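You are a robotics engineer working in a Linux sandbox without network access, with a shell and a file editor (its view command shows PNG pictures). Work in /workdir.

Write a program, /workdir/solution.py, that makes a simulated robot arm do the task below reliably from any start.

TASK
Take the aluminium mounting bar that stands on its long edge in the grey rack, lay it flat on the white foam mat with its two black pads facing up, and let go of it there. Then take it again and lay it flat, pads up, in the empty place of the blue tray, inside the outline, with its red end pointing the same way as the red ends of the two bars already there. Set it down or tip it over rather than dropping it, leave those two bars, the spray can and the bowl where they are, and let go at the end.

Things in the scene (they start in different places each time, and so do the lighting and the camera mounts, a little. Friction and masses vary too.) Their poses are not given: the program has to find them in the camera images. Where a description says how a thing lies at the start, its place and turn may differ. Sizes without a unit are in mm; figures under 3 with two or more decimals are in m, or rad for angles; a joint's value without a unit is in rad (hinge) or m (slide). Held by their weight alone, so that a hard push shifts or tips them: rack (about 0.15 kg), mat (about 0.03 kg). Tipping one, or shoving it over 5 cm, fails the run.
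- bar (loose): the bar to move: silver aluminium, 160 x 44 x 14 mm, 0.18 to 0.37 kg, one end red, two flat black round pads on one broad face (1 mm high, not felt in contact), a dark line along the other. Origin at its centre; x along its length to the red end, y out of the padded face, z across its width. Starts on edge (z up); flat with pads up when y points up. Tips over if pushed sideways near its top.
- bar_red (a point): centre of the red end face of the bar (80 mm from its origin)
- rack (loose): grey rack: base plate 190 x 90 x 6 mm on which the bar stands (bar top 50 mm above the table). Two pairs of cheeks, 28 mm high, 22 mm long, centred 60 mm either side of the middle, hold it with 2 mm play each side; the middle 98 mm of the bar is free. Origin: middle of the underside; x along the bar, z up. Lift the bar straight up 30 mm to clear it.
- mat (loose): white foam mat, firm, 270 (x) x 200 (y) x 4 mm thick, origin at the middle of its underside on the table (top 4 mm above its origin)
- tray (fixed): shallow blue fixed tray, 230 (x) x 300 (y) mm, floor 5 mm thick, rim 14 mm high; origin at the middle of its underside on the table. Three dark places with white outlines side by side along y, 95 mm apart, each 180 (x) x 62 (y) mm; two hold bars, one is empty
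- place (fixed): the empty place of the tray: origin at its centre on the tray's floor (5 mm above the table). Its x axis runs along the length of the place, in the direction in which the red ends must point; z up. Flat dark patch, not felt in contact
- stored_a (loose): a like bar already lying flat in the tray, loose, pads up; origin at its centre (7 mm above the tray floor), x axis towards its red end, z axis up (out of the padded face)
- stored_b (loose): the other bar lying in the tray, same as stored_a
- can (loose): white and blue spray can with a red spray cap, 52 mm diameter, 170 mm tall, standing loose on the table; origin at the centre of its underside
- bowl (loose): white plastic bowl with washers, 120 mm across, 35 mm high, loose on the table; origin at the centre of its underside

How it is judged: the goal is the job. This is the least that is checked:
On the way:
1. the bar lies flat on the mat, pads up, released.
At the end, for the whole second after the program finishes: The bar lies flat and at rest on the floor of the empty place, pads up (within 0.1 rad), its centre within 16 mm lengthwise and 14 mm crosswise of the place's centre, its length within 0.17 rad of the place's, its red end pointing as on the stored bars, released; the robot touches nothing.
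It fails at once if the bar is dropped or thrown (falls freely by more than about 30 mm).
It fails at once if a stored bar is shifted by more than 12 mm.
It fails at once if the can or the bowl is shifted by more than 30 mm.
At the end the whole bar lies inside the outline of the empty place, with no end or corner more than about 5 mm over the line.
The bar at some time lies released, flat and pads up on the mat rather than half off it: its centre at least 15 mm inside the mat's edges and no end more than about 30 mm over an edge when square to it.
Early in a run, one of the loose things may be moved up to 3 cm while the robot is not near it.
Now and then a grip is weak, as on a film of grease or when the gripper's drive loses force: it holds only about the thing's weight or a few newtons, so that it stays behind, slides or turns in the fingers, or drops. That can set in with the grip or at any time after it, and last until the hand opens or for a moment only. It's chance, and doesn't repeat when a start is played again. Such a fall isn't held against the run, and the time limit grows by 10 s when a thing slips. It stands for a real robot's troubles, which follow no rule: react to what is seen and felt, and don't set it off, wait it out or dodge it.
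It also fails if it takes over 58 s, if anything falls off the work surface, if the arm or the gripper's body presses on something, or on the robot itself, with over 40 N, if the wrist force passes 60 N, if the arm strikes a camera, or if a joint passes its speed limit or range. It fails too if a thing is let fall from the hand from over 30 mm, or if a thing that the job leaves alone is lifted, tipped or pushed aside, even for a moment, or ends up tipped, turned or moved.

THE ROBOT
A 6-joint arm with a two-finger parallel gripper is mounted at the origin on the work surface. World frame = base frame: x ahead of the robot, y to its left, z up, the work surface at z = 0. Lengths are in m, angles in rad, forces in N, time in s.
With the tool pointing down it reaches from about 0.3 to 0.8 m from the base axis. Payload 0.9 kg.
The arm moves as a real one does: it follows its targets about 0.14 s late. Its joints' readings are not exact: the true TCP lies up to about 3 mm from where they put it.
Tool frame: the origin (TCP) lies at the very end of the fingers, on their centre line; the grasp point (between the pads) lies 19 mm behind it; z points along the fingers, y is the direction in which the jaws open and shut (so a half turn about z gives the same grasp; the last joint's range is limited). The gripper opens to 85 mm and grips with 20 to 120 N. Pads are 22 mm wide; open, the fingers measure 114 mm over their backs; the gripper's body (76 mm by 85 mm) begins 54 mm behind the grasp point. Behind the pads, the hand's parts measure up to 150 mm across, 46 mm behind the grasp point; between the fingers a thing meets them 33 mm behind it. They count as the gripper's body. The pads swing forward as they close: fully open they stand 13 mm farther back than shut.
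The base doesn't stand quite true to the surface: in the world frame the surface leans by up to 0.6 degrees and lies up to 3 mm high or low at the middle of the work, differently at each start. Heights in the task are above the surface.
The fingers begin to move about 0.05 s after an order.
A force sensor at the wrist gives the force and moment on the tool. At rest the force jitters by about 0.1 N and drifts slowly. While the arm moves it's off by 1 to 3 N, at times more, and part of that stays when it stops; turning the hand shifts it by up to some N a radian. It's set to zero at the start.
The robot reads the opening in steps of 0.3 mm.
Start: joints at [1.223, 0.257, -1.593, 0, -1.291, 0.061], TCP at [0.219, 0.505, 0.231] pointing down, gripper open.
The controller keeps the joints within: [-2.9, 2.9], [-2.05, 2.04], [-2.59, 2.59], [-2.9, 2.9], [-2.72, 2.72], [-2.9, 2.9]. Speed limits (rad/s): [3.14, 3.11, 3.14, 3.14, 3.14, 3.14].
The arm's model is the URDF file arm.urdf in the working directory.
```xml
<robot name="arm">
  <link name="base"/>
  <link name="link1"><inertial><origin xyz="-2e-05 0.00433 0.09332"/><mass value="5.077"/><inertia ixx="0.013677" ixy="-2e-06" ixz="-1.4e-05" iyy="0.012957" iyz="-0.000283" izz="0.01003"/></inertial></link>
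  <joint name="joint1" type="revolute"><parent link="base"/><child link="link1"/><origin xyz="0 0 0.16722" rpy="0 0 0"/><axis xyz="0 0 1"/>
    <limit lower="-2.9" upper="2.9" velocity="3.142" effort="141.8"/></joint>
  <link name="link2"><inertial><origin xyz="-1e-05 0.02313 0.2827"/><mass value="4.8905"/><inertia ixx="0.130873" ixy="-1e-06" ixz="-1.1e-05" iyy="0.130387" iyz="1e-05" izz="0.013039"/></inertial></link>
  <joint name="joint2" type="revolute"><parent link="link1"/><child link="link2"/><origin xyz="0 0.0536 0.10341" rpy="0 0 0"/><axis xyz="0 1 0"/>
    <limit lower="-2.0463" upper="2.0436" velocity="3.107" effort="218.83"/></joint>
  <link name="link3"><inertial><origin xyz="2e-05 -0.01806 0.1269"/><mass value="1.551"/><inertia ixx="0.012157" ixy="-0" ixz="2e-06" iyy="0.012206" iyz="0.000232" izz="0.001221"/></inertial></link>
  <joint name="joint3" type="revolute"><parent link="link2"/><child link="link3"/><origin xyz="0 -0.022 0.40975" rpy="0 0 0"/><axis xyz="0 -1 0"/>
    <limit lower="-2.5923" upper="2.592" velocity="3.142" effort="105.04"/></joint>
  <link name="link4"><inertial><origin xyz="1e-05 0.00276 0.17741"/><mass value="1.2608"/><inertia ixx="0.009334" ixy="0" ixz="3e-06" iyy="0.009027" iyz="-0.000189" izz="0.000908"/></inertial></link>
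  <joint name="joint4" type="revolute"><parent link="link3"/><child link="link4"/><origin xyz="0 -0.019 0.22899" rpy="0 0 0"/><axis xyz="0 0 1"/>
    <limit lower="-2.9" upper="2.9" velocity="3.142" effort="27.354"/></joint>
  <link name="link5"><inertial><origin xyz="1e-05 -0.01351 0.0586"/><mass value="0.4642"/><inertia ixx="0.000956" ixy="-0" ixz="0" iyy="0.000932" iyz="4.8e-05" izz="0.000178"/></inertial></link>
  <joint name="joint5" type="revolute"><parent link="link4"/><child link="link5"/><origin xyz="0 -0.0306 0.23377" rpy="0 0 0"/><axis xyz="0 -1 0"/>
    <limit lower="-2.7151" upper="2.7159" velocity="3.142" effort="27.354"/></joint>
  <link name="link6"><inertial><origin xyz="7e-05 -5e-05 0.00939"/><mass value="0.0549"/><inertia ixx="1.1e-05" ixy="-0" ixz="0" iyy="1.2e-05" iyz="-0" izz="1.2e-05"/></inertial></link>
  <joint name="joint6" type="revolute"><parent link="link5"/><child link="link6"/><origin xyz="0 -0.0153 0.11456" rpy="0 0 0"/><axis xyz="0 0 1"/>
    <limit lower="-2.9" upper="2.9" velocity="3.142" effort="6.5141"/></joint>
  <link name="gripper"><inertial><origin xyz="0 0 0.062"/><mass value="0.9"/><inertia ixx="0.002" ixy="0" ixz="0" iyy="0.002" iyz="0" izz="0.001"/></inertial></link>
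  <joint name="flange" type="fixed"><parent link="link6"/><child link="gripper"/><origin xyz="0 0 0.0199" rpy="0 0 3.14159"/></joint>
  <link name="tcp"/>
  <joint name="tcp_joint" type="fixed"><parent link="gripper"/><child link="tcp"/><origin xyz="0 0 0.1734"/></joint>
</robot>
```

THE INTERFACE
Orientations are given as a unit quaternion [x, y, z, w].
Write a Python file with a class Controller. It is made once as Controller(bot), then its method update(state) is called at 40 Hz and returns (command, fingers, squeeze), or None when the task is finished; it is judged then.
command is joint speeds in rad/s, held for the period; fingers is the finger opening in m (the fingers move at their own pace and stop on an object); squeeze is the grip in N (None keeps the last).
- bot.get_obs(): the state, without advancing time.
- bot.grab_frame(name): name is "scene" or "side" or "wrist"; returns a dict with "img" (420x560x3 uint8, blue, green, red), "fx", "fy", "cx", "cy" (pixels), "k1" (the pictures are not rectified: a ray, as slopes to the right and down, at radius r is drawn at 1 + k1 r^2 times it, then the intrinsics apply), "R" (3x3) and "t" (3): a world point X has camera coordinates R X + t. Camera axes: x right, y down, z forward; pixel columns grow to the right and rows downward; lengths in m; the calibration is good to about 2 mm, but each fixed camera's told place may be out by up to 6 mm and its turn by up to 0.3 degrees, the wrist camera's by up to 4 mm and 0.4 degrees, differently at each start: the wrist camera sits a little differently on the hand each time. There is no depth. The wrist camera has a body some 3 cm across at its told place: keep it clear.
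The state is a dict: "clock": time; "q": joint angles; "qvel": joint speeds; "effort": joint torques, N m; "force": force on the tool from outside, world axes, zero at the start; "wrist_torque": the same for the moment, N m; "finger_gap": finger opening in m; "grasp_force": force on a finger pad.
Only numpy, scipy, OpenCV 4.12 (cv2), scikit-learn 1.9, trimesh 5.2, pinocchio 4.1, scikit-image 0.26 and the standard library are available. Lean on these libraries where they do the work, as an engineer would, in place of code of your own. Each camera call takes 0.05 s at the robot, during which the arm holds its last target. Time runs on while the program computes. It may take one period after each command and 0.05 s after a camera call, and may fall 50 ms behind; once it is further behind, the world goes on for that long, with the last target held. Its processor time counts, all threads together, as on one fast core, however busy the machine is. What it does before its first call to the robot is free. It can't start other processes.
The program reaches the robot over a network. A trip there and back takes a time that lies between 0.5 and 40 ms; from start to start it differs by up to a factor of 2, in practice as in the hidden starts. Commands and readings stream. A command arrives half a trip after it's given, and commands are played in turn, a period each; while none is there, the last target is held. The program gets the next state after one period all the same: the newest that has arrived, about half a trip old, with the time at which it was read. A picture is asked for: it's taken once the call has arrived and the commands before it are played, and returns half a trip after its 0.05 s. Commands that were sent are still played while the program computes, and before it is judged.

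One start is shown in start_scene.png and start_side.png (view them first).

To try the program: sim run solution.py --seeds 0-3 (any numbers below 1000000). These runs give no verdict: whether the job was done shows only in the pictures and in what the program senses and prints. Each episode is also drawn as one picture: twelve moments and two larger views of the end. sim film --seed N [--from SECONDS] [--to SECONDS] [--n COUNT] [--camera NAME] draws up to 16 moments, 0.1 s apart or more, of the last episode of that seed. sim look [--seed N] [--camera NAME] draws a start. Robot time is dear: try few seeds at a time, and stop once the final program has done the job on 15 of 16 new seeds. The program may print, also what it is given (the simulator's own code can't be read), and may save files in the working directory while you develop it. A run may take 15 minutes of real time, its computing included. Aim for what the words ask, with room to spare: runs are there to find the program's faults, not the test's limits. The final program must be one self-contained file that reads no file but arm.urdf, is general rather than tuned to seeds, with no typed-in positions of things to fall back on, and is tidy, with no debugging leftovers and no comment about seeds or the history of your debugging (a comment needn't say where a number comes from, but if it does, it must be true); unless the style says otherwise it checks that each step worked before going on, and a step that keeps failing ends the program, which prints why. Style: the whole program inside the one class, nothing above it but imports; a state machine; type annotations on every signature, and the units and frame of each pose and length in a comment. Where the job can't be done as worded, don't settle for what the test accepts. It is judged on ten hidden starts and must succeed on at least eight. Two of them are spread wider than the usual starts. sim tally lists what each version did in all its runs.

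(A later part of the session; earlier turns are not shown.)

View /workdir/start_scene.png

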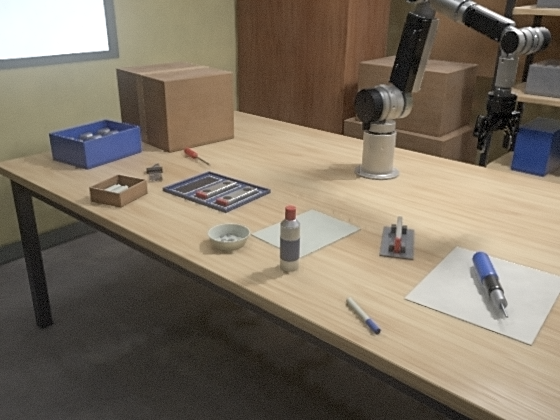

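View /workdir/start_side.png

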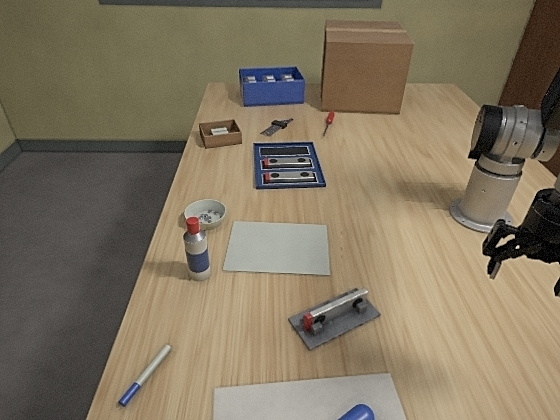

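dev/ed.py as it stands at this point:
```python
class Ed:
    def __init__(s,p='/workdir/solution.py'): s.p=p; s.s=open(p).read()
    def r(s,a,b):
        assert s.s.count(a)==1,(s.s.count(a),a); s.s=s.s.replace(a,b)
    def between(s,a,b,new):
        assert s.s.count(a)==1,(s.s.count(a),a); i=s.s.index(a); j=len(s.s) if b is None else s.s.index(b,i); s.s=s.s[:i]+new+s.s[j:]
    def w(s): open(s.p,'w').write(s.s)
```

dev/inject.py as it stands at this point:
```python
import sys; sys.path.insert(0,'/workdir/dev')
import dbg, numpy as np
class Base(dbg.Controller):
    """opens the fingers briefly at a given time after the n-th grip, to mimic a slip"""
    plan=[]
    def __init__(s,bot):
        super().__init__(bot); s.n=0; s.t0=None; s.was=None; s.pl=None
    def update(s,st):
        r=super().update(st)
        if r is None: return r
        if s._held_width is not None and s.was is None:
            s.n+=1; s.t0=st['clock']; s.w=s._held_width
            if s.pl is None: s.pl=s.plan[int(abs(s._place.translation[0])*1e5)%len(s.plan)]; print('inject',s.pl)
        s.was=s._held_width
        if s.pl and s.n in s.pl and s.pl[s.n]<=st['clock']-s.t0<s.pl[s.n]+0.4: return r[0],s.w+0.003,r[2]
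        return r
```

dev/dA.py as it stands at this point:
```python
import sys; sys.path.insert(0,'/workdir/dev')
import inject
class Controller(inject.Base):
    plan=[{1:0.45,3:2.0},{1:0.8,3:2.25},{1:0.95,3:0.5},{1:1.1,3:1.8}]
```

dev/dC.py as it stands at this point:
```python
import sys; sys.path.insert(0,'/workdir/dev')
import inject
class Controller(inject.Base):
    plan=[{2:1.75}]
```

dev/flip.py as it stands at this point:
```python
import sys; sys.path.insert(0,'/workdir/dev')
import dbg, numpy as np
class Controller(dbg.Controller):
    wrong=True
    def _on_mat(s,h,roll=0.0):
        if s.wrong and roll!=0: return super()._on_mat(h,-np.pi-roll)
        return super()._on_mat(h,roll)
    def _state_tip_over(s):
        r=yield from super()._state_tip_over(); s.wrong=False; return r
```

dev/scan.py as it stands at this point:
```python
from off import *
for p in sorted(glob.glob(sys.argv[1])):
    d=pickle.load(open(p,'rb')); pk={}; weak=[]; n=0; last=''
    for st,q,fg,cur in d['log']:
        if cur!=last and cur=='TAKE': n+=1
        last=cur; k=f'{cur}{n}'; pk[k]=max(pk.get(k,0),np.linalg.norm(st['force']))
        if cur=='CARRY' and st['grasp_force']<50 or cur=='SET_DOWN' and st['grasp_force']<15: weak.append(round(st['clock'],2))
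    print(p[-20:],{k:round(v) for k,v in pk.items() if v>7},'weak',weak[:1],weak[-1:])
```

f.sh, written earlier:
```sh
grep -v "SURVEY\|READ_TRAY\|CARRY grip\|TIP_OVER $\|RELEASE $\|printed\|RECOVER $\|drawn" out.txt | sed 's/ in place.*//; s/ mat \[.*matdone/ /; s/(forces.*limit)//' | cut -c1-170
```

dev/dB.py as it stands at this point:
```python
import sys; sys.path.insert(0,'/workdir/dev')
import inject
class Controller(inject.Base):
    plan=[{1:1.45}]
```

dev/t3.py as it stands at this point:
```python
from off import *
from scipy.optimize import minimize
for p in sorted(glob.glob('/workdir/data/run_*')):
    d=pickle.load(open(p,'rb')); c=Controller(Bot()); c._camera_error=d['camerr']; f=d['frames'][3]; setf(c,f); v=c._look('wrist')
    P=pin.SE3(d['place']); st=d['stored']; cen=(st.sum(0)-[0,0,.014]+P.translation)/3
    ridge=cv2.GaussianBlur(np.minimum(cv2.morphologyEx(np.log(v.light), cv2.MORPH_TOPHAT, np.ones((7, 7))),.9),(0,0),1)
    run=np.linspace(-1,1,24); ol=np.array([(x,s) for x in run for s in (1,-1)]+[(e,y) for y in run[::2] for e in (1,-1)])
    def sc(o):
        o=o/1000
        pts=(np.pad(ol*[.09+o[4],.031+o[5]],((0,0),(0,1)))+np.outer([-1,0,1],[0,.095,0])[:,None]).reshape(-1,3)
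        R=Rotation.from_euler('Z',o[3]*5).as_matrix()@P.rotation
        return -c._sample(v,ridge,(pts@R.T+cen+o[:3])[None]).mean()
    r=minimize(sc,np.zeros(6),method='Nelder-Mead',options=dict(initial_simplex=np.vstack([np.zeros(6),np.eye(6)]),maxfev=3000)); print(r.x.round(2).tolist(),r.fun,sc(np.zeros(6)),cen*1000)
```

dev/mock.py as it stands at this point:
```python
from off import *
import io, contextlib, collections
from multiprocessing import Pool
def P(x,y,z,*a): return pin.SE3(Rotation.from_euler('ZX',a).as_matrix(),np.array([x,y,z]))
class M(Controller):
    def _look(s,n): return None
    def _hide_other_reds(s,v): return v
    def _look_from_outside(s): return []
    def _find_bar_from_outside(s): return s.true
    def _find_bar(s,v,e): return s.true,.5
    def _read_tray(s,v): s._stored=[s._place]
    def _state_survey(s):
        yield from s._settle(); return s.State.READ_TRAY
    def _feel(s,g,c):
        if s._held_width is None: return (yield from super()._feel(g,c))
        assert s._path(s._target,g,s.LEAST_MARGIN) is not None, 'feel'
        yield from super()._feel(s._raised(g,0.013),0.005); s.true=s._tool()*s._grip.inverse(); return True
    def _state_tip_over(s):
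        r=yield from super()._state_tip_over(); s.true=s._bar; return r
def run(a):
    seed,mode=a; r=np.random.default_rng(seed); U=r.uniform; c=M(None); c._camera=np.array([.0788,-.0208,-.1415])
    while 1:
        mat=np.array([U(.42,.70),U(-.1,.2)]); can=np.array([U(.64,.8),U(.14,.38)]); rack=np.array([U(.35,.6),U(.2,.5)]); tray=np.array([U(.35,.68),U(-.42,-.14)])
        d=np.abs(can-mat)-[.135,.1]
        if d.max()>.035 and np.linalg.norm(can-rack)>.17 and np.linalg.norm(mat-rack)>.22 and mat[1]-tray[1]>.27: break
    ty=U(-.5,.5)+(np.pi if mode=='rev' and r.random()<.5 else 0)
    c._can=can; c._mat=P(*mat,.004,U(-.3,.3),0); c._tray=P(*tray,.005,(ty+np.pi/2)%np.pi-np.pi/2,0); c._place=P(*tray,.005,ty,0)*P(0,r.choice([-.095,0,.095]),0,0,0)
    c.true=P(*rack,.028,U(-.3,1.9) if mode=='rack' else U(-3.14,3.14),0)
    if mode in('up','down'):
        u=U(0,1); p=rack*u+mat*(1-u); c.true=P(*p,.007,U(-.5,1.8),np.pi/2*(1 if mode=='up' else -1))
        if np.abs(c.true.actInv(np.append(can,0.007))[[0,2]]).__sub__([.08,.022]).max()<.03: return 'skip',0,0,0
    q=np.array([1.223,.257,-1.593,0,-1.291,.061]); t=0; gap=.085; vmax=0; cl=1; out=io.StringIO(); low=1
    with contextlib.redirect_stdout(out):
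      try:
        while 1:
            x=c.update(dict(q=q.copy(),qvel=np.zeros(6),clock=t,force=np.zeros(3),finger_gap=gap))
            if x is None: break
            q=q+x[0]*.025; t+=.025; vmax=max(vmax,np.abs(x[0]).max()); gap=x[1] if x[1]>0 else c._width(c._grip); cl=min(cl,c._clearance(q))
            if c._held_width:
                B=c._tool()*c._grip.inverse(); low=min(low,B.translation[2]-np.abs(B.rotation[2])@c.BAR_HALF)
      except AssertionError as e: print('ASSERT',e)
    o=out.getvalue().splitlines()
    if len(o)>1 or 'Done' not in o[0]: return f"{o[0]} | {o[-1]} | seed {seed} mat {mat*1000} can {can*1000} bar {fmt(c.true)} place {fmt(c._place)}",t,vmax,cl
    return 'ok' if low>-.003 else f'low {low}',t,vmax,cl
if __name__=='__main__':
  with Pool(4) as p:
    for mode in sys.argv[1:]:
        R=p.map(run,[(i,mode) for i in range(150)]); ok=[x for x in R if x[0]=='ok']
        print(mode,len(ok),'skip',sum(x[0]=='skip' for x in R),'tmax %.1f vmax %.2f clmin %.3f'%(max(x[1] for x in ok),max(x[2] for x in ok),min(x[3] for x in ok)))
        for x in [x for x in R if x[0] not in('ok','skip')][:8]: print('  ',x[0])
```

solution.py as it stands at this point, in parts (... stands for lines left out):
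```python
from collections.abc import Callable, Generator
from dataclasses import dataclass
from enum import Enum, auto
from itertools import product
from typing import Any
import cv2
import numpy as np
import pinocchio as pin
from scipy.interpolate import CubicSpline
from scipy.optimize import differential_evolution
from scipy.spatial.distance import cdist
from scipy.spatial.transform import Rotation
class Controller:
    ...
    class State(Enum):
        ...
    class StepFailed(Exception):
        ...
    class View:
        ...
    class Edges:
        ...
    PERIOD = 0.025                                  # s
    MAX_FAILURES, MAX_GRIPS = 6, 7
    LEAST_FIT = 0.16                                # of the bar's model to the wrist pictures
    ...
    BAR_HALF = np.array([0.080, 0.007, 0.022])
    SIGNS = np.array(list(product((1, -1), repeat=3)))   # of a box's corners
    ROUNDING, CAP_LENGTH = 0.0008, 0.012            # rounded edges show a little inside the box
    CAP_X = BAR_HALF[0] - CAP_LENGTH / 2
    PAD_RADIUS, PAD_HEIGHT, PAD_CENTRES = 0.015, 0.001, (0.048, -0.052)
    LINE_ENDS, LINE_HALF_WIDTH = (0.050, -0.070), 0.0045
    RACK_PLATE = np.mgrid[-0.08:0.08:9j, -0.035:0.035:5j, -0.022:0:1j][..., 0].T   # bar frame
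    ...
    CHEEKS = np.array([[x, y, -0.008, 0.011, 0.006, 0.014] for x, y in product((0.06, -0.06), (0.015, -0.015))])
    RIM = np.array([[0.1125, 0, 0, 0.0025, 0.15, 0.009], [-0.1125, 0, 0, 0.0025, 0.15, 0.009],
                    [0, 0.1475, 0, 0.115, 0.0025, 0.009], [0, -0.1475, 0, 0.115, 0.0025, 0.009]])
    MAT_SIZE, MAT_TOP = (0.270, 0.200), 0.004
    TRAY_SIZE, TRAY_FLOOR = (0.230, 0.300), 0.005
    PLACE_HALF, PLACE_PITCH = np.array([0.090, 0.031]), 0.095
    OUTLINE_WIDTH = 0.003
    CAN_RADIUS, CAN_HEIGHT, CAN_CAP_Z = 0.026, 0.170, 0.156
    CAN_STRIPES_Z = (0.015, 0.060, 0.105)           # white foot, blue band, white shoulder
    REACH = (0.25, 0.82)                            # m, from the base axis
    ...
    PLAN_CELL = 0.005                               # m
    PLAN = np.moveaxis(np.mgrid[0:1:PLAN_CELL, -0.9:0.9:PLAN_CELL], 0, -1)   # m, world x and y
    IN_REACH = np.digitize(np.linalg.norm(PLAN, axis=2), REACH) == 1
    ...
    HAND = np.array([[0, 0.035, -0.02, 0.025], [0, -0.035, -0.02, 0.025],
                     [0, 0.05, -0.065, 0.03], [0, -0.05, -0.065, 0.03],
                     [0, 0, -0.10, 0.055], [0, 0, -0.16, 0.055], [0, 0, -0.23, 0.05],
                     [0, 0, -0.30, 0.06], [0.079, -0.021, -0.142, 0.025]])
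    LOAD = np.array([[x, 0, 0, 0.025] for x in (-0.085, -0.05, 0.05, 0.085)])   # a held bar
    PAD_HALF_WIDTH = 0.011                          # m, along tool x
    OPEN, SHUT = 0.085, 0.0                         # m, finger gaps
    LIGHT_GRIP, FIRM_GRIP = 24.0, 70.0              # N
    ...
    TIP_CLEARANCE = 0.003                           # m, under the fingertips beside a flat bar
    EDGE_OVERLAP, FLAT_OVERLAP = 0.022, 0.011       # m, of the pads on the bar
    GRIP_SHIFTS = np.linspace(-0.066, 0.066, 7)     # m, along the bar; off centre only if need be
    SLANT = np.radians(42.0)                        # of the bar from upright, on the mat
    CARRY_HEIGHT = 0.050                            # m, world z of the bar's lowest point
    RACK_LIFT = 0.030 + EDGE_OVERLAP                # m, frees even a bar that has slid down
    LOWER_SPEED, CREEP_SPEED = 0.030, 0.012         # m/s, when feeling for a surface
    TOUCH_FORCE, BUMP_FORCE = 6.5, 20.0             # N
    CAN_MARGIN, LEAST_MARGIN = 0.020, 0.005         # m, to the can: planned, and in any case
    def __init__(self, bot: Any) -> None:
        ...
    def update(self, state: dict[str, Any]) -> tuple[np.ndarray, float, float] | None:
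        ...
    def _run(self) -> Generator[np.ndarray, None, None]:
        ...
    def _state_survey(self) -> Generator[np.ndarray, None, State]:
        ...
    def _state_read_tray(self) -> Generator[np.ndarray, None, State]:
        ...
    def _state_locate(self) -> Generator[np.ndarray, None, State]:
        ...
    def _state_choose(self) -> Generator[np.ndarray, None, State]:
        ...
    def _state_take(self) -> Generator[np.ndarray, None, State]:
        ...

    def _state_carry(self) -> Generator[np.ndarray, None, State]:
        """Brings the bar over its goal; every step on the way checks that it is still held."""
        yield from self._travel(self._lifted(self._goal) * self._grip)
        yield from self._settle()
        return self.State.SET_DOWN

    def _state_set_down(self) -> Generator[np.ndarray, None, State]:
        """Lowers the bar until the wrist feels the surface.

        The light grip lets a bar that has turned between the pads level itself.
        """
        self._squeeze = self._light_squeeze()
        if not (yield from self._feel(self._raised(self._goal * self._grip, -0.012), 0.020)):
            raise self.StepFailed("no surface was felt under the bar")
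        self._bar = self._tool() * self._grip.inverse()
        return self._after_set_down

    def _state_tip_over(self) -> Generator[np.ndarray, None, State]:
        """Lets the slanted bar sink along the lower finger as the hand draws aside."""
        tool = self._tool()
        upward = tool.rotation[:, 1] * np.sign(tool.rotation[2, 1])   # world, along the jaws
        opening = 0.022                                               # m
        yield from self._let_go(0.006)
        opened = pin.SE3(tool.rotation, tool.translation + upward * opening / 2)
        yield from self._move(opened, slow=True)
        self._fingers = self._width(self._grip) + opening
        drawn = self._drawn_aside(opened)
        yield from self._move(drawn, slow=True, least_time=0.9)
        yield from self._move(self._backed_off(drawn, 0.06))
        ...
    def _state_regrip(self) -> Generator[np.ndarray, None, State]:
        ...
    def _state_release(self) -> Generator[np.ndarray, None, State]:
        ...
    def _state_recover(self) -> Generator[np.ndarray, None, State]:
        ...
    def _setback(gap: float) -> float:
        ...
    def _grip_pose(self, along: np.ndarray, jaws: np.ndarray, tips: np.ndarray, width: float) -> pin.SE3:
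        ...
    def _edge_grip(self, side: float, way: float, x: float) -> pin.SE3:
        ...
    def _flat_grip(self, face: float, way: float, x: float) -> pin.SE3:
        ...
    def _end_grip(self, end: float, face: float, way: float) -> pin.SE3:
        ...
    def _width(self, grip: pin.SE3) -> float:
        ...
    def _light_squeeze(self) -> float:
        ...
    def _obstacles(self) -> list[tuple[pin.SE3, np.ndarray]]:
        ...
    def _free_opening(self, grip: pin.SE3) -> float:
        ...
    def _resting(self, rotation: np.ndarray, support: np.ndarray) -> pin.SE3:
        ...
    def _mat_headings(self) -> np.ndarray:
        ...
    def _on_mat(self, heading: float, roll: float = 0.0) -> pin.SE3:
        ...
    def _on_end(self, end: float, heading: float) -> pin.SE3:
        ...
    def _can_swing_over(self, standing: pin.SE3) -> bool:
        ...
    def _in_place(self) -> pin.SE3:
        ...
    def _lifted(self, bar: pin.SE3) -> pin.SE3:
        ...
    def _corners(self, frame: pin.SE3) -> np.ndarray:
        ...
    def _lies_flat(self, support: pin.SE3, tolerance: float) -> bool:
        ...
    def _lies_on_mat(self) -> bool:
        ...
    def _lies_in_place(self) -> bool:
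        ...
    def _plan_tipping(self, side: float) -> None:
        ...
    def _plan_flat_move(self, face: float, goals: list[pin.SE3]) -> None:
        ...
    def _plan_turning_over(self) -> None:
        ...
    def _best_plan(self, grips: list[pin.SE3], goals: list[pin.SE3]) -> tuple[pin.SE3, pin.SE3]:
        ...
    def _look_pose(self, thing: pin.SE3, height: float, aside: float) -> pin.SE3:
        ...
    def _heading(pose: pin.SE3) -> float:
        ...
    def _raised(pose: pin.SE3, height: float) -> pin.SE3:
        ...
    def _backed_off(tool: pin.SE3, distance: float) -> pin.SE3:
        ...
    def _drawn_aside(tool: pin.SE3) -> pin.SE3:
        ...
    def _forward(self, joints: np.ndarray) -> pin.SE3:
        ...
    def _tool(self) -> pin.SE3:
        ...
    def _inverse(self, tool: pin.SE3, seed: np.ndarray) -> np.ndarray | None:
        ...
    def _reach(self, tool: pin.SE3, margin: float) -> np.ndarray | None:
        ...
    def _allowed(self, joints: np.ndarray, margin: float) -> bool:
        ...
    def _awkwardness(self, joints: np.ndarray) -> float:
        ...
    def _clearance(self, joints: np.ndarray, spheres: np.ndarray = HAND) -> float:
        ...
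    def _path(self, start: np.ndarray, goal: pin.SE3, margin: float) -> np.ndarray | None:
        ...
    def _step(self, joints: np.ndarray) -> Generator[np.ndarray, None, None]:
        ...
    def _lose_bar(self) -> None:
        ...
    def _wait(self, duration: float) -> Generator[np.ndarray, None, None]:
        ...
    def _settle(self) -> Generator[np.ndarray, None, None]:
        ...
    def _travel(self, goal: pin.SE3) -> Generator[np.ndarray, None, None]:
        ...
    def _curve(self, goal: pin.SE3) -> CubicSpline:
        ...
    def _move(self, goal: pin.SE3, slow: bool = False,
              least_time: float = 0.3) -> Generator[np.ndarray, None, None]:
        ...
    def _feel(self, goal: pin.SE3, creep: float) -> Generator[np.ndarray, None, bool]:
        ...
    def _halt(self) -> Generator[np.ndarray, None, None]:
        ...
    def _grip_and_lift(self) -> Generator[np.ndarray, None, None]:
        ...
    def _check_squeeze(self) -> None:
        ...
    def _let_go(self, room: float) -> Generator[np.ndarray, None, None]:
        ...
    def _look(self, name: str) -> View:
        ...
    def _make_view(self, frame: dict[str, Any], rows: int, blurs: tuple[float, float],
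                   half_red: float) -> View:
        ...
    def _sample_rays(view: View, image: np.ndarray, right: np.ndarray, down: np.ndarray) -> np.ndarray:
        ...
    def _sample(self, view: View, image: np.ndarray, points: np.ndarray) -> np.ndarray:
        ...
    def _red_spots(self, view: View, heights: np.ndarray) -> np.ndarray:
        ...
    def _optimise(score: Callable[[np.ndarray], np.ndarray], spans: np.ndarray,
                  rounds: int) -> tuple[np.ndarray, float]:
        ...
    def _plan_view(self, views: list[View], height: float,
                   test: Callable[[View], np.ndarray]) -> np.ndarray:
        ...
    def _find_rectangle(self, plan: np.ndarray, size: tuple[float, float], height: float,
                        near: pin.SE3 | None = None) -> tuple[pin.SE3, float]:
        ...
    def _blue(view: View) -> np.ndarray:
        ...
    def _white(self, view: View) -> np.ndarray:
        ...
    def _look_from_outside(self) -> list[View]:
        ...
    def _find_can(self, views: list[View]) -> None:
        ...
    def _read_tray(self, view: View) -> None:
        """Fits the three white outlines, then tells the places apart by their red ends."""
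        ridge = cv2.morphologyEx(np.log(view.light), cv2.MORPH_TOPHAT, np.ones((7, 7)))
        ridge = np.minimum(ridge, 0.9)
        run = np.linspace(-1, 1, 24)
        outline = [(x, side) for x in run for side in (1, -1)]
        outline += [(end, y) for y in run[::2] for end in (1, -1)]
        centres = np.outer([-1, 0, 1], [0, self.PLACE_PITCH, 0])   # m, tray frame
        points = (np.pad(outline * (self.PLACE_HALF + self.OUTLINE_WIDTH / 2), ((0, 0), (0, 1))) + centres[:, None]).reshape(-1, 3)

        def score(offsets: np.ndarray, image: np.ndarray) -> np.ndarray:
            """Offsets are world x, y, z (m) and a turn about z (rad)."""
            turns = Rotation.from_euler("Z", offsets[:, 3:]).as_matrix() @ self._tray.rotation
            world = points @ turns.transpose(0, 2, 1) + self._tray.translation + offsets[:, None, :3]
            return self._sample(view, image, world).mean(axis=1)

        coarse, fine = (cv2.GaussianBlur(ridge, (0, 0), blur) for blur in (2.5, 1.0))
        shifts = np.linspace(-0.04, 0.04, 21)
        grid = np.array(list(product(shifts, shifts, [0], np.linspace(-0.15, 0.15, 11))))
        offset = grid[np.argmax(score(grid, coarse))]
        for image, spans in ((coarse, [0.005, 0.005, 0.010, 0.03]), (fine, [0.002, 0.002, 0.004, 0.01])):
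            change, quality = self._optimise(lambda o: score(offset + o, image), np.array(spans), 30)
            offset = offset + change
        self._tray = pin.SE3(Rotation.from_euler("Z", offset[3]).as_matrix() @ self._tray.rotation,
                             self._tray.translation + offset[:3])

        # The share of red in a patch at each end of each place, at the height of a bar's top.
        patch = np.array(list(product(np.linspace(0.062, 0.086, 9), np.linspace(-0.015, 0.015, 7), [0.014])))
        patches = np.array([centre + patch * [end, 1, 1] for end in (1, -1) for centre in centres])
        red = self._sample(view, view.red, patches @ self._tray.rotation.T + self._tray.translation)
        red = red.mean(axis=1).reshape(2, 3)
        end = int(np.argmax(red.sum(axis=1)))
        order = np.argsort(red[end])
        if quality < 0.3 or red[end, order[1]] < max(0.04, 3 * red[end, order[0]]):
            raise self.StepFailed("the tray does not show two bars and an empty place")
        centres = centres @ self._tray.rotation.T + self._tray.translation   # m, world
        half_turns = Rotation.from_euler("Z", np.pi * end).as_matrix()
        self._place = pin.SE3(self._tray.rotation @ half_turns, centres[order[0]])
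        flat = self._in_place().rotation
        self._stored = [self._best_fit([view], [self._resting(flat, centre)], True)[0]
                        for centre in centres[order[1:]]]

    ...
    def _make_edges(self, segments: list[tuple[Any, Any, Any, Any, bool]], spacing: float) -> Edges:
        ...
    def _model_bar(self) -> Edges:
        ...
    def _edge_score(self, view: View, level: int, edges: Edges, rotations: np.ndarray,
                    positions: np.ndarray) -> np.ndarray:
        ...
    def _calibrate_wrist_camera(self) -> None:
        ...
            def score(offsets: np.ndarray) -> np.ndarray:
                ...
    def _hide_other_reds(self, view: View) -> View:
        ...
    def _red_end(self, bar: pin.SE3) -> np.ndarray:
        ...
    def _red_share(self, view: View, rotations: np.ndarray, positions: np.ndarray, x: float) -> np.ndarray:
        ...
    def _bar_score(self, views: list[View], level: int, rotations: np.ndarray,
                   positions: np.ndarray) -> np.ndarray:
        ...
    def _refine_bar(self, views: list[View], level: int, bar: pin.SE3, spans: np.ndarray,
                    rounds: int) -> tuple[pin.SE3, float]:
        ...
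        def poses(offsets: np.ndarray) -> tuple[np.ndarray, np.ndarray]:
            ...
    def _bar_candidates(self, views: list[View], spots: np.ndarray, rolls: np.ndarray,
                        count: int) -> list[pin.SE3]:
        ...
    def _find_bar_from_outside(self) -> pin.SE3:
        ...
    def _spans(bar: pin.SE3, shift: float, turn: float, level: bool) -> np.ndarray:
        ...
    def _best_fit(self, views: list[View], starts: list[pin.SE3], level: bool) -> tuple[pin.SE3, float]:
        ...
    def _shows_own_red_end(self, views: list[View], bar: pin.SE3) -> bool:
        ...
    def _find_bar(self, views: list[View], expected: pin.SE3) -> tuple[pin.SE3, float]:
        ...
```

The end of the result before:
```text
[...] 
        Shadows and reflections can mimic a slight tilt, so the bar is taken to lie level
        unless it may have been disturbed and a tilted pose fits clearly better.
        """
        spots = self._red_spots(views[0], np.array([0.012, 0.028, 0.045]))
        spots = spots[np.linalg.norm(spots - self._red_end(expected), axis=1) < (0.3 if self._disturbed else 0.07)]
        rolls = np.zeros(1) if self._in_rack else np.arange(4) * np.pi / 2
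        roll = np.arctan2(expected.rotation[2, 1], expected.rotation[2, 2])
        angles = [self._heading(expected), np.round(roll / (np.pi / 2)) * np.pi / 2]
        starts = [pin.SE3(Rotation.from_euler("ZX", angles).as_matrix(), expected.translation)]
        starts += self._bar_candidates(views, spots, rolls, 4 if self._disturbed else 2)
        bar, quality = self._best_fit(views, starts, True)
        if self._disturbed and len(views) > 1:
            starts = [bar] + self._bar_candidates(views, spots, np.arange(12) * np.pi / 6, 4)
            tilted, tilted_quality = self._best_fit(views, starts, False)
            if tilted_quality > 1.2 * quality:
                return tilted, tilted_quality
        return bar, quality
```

```bash
cd /workdir; cat > dev/e15.py <<'E'
from ed import *
e=Ed()
e.between("    def _state_set_down","        self._bar = self._tool() * self._grip.inverse()\n        return self._after",'''    def _state_set_down(self) -> Generator[np.ndarray, None, State]:
        """Lowers the bar until the wrist feels the surface; an early touch must be felt twice.

        The light grip lets a bar that has turned between the pads level itself.
        """
        self._squeeze = self._light_squeeze()
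        resting = self._goal * self._grip   # world
        earlier = np.inf                    # m, height of the last touch above that pose
        while True:
            if not (yield from self._feel(self._raised(resting, -0.012), 0.020)):
                raise self.StepFailed("no surface was felt under the bar")
            height = self._tool().translation[2] - resting.translation[2]   # m
            if height < 0.012 or earlier - height < 0.002:
                break
            earlier = height
            yield from self._move(self._raised(self._tool(), 0.004))
            yield from self._settle()
''')
e.r("shifts = np.linspace(-0.04, 0.04, 21)","shifts = np.linspace(-0.048, 0.048, 25)")
e.w()
E
python dev/e15.py; sed -i 's/finger_gap=gap))/finger_gap=gap,grasp_force=70))/' dev/mock.py; OMP_NUM_THREADS=1 python dev/mock.py rack rev up down 2>&1 | cut -c1-130 | grep -v "pool.py\|list(map"
mv data/run_* data/old/; mk(){ printf "import sys; sys.path.insert(0,'/workdir/dev')\nimport inject\nclass Controller(inject.Base):\n    plan=[$2]\n" > dev/$1.py; }
mk dA "{2:2.25}"; mk dB "{2:1.8}"; mk dC "{1:0.95}"
(sim run dev/dA.py --seeds 9; sim run dev/dB.py --seeds 10;  sim run dev/dC.py --seeds 7; sim run dev/flip.py --seeds 6) > out.txt; sh f.sh; python dev/scan.py 'data/run_*'
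```

```text
rack 150 skip 0 tmax 31.8 vmax 2.20 clmin 0.018
rev 147 skip 0 tmax 32.9 vmax 2.20 clmin 0.019
   6.5 s: CARRY failed: the way is out of reach or too near the can. | Stopped: steps keep failing. | seed 10 mat [539.1 187.1] ca
   3.9 s: CHOOSE failed: no grip on the bar is within reach and clear of the other things. | Stopped: steps keep failing. | seed 6
   3.1 s: CHOOSE failed: no grip on the bar is within reach and clear of the other things. | Stopped: steps keep failing. | seed 1
up 150 skip 0 tmax 28.6 vmax 2.20 clmin 0.019
down 143 skip 0 tmax 47.8 vmax 2.20 clmin 0.021
   Stopped: the bar keeps ending up where it should not be. | Stopped: the bar keeps ending up where it should not be. | seed 13 m
   15.4 s: REGRIP failed: no grip on the bar is within reach and clear of the other things. | Stopped: steps keep failing. | seed 
   26.0 s: REGRIP failed: no grip on the bar is within reach and clear of the other things. | Stopped: steps keep failing. | seed 
   20.9 s: REGRIP failed: no grip on the bar is within reach and clear of the other things. | Stopped: steps keep failing. | seed 
   14.4 s: REGRIP failed: no grip on the bar is within reach and clear of the other things. | Stopped: steps keep failing. | seed 
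   Stopped: the bar keeps ending up where it should not be. | Stopped: the bar keeps ending up where it should not be. | seed 120 
   16.0 s: REGRIP failed: no grip on the bar is within reach and clear of the other things. | Stopped: steps keep failing. | seed 
seed 9: ran (36.52 s, 1.73 s of it while the program computed)
  peaks : {'wrist_N': 14.75, 'joint_speed': 0.67}
      2.1-  4.9 LOCATE bar [478.2 381.2  27.2] ypr [65.4  0.   0. ] q=0.28
      4.9-  5.2 CHOOSE goal [577.2  90.2  25. ] ypr [-5.  0. 42.]  False
    inject {2: 2.25}
      5.2-  8.2 TAKE gap 12.5 gf 71
     10.0- 12.3 SET_DOWN dz [-0.2  0.4  0.4]
     14.0- 15.9 LOCATE bar [572.9  84.4   9.9] ypr [-5.  0. 90.] q=0.43
     15.9- 16.3 CHOOSE goal [ 596.9 -404.    13.4] ypr [10.4  0.  90. ]  True
     16.3- 19.9 TAKE gap 42.0 gf 77
    22.1 s: CARRY failed: the bar slipped out of the fingers.
     23.3- 24.8 LOCATE bar [ 627.6 -292.6   25.9] ypr [ 1.3  0.  90. ] q=0.46
     24.8- 25.5 CHOOSE goal [ 596.9 -404.    13.4] ypr [10.4  0.  90. ]  True
     25.5- 29.5 TAKE gap 42.0 gf 78
     30.4- 32.8 SET_DOWN dz [ 0.5 -0.4 -0.6]
     33.2- 34.9 LOCATE bar [ 597.3 -403.7   14. ] ypr [10.9  0.  90. ] q=0.58
     34.9- 35.2 CHOOSE goal [ 596.9 -404.    13.4] ypr [10.4  0.  90. ]  True
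    Done after 35.2 s: the bar lies in its place.
    data/run_1799216578_23913.pkl
1 run
seed 10: ran (35.66 s, 1.69 s of it while the program computed)
  peaks : {'wrist_N': 19.4, 'joint_speed': 0.68}
      2.0-  4.6 LOCATE bar [480.8 386.1  32.3] ypr [41.8  0.   0. ] q=0.36
      4.6-  4.9 CHOOSE goal [456.3 170.2  25. ] ypr [-3.  0. 42.]  False
    inject {2: 1.8}
      4.9-  8.0 TAKE gap 12.5 gf 71
      9.4- 11.3 SET_DOWN dz [-0.4  0.3  4.3]
     13.1- 15.2 LOCATE bar [452.9 164.1  13.2] ypr [-2.7  0.  90. ] q=0.44
     15.2- 15.5 CHOOSE goal [ 574.9 -328.7   13.2] ypr [15.6  0.  90. ]  True
     15.5- 19.1 TAKE gap 42.0 gf 76
    20.8 s: CARRY failed: the bar slipped out of the fingers.
     22.0- 23.6 LOCATE bar [560.8 -13.    7.4] ypr [ 5.7 -0.  90. ] q=0.53
     23.6- 24.4 CHOOSE goal [ 574.9 -328.7   13.2] ypr [15.6  0.  90. ]  True
     24.4- 28.0 TAKE gap 42.0 gf 76
     29.8- 31.9 SET_DOWN dz [ 0.5 -0.3  2.2]
     32.4- 34.0 LOCATE bar [ 575.6 -327.4   12.8] ypr [15.7  0.  90. ] q=0.61
     34.0- 34.4 CHOOSE goal [ 574.9 -328.7   13.2] ypr [15.6  0.  90. ]  True
    Done after 34.4 s: the bar lies in its place.
    data/run_1799216614_25364.pkl
1 run
seed 7: ran (57.58 s, 1.8 s of it while the program computed)
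  peaks : {'wrist_N': 18.3, 'joint_speed': 0.69}
      2.1-  5.0 LOCATE bar [482.4 432.5  32.4] ypr [64.6  0.   0. ] q=0.37
      5.0-  5.3 CHOOSE goal [650.9 185.3  25. ] ypr [-2.  0. 42.]  False
    inject {1: 0.95}
      5.3-  8.3 TAKE gap 12.1 gf 74
    9.2 s: CARRY failed: the bar slipped out of the fingers.
     10.4- 12.3 LOCATE bar [418.  447.6  14.3] ypr [ 66.1   0.  -90. ] q=0.50
     12.3- 13.0 CHOOSE goal [650. 160.  11.] ypr [103.8   0.  -90. ]  False
     13.0- 16.4 TAKE gap 41.6 gf 70
     18.5- 20.0 SET_DOWN dz [ 0.6  0.  11.4]
     20.4- 22.2 LOCATE bar [650.5 159.1  14.9] ypr [103.9   0.  -90. ] q=0.51
     22.2- 22.5 CHOOSE goal [650. 160.  84.] ypr [-152.   90.    0.]  False
     22.5- 27.0 TAKE gap 42.0 gf 75
     29.3- 32.5 SET_DOWN dz [0.9 0.  2.5]
     32.5- 36.0 REGRIP 
     39.3- 42.2 SET_DOWN dz [-0.3 -0.4  4.7]
     42.7- 45.6 LOCATE bar [649.3 161.8  12.2] ypr [-31.2   0.   90. ] q=0.44
     45.6- 45.9 CHOOSE goal [ 448.4 -237.2   10. ] ypr [ 2.6  0.  90. ]  True
     45.9- 49.4 TAKE gap 42.0 gf 76
     51.9- 54.0 SET_DOWN dz [ 0.7 -0.3  3.7]
     54.4- 56.0 LOCATE bar [ 448.2 -236.9    9.9] ypr [ 2.9  0.  90. ] q=0.60
     56.0- 56.3 CHOOSE goal [ 448.4 -237.2   10. ] ypr [ 2.6  0.  90. ]  True
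    Done after 56.3 s: the bar lies in its place.
    data/run_1799216673_26816.pkl
1 run
seed 6: ran (55.65 s, 1.46 s of it while the program computed)
  peaks : {'wrist_N': 18.81, 'joint_speed': 0.69}
      2.2-  5.0 LOCATE bar [400.5 421.9  32.9] ypr [76.8  0.   0. ] q=0.36
      5.0-  5.3 CHOOSE goal [645.5 -34.3  25. ] ypr [ 35.   0. -42.]  False
      5.3-  8.4 TAKE gap 12.5 gf 71
     11.1- 13.3 SET_DOWN dz [0.9 0.1 3. ]
     15.0- 17.6 LOCATE bar [640.6 -29.3  12.8] ypr [ 36.2   0.  -90. ] q=0.51
     17.6- 17.9 CHOOSE goal [660. -55.  84.] ypr [-175.   90.    0.]  False
     17.9- 22.9 TAKE gap 41.6 gf 75
     26.4- 29.7 SET_DOWN dz [0.9 0.2 1. ]
     29.7- 33.1 REGRIP 
     37.6- 40.7 SET_DOWN dz [ 0.9 -0.2  3.1]
     41.2- 44.1 LOCATE bar [659.  -53.4  12.4] ypr [36.3  0.  90. ] q=0.45
     44.1- 44.4 CHOOSE goal [ 395.5 -253.1   16.1] ypr [10.5  0.  90. ]  True
     44.4- 48.0 TAKE gap 42.0 gf 76
     49.8- 51.8 SET_DOWN dz [ 0.6 -0.3  2.1]
     52.3- 54.0 LOCATE bar [ 395.4 -252.3   16.1] ypr [10.5  0.  90. ] q=0.61
     54.0- 54.3 CHOOSE goal [ 395.5 -253.1   16.1] ypr [10.5  0.  90. ]  True
    Done after 54.3 s: the bar lies in its place.
    data/run_1799216732_28443.pkl
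1 run
1799216578_23913.pkl {'TAKE1': 14, 'TIP_OVER1': 7, 'TAKE2': 15} weak [21.61] [22.06]
1799216614_25364.pkl {'TAKE1': 8, 'SET_DOWN1': 12, 'TIP_OVER1': 11, 'TAKE2': 19, 'TAKE3': 17, 'SET_DOWN3': 9, 'RELEASE3': 9} weak [20.32] [20.77]
1799216673_26816.pkl {'TAKE1': 20, 'TAKE2': 13, 'SET_DOWN2': 19, 'RELEASE2': 18, 'TAKE3': 8, 'SET_DOWN3': 7, 'TAKE4': 12, 'SET_DOWN4': 17, 'RELEASE4': 17} weak [8.71] [9.13]
1799216732_28443.pkl {'TAKE1': 8, 'SET_DOWN1': 11, 'TIP_OVER1': 11, 'TAKE2': 12, 'SET_DOWN2': 8, 'TAKE3': 14, 'SET_DOWN3': 19, 'RELEASE3': 19} weak [] []
```

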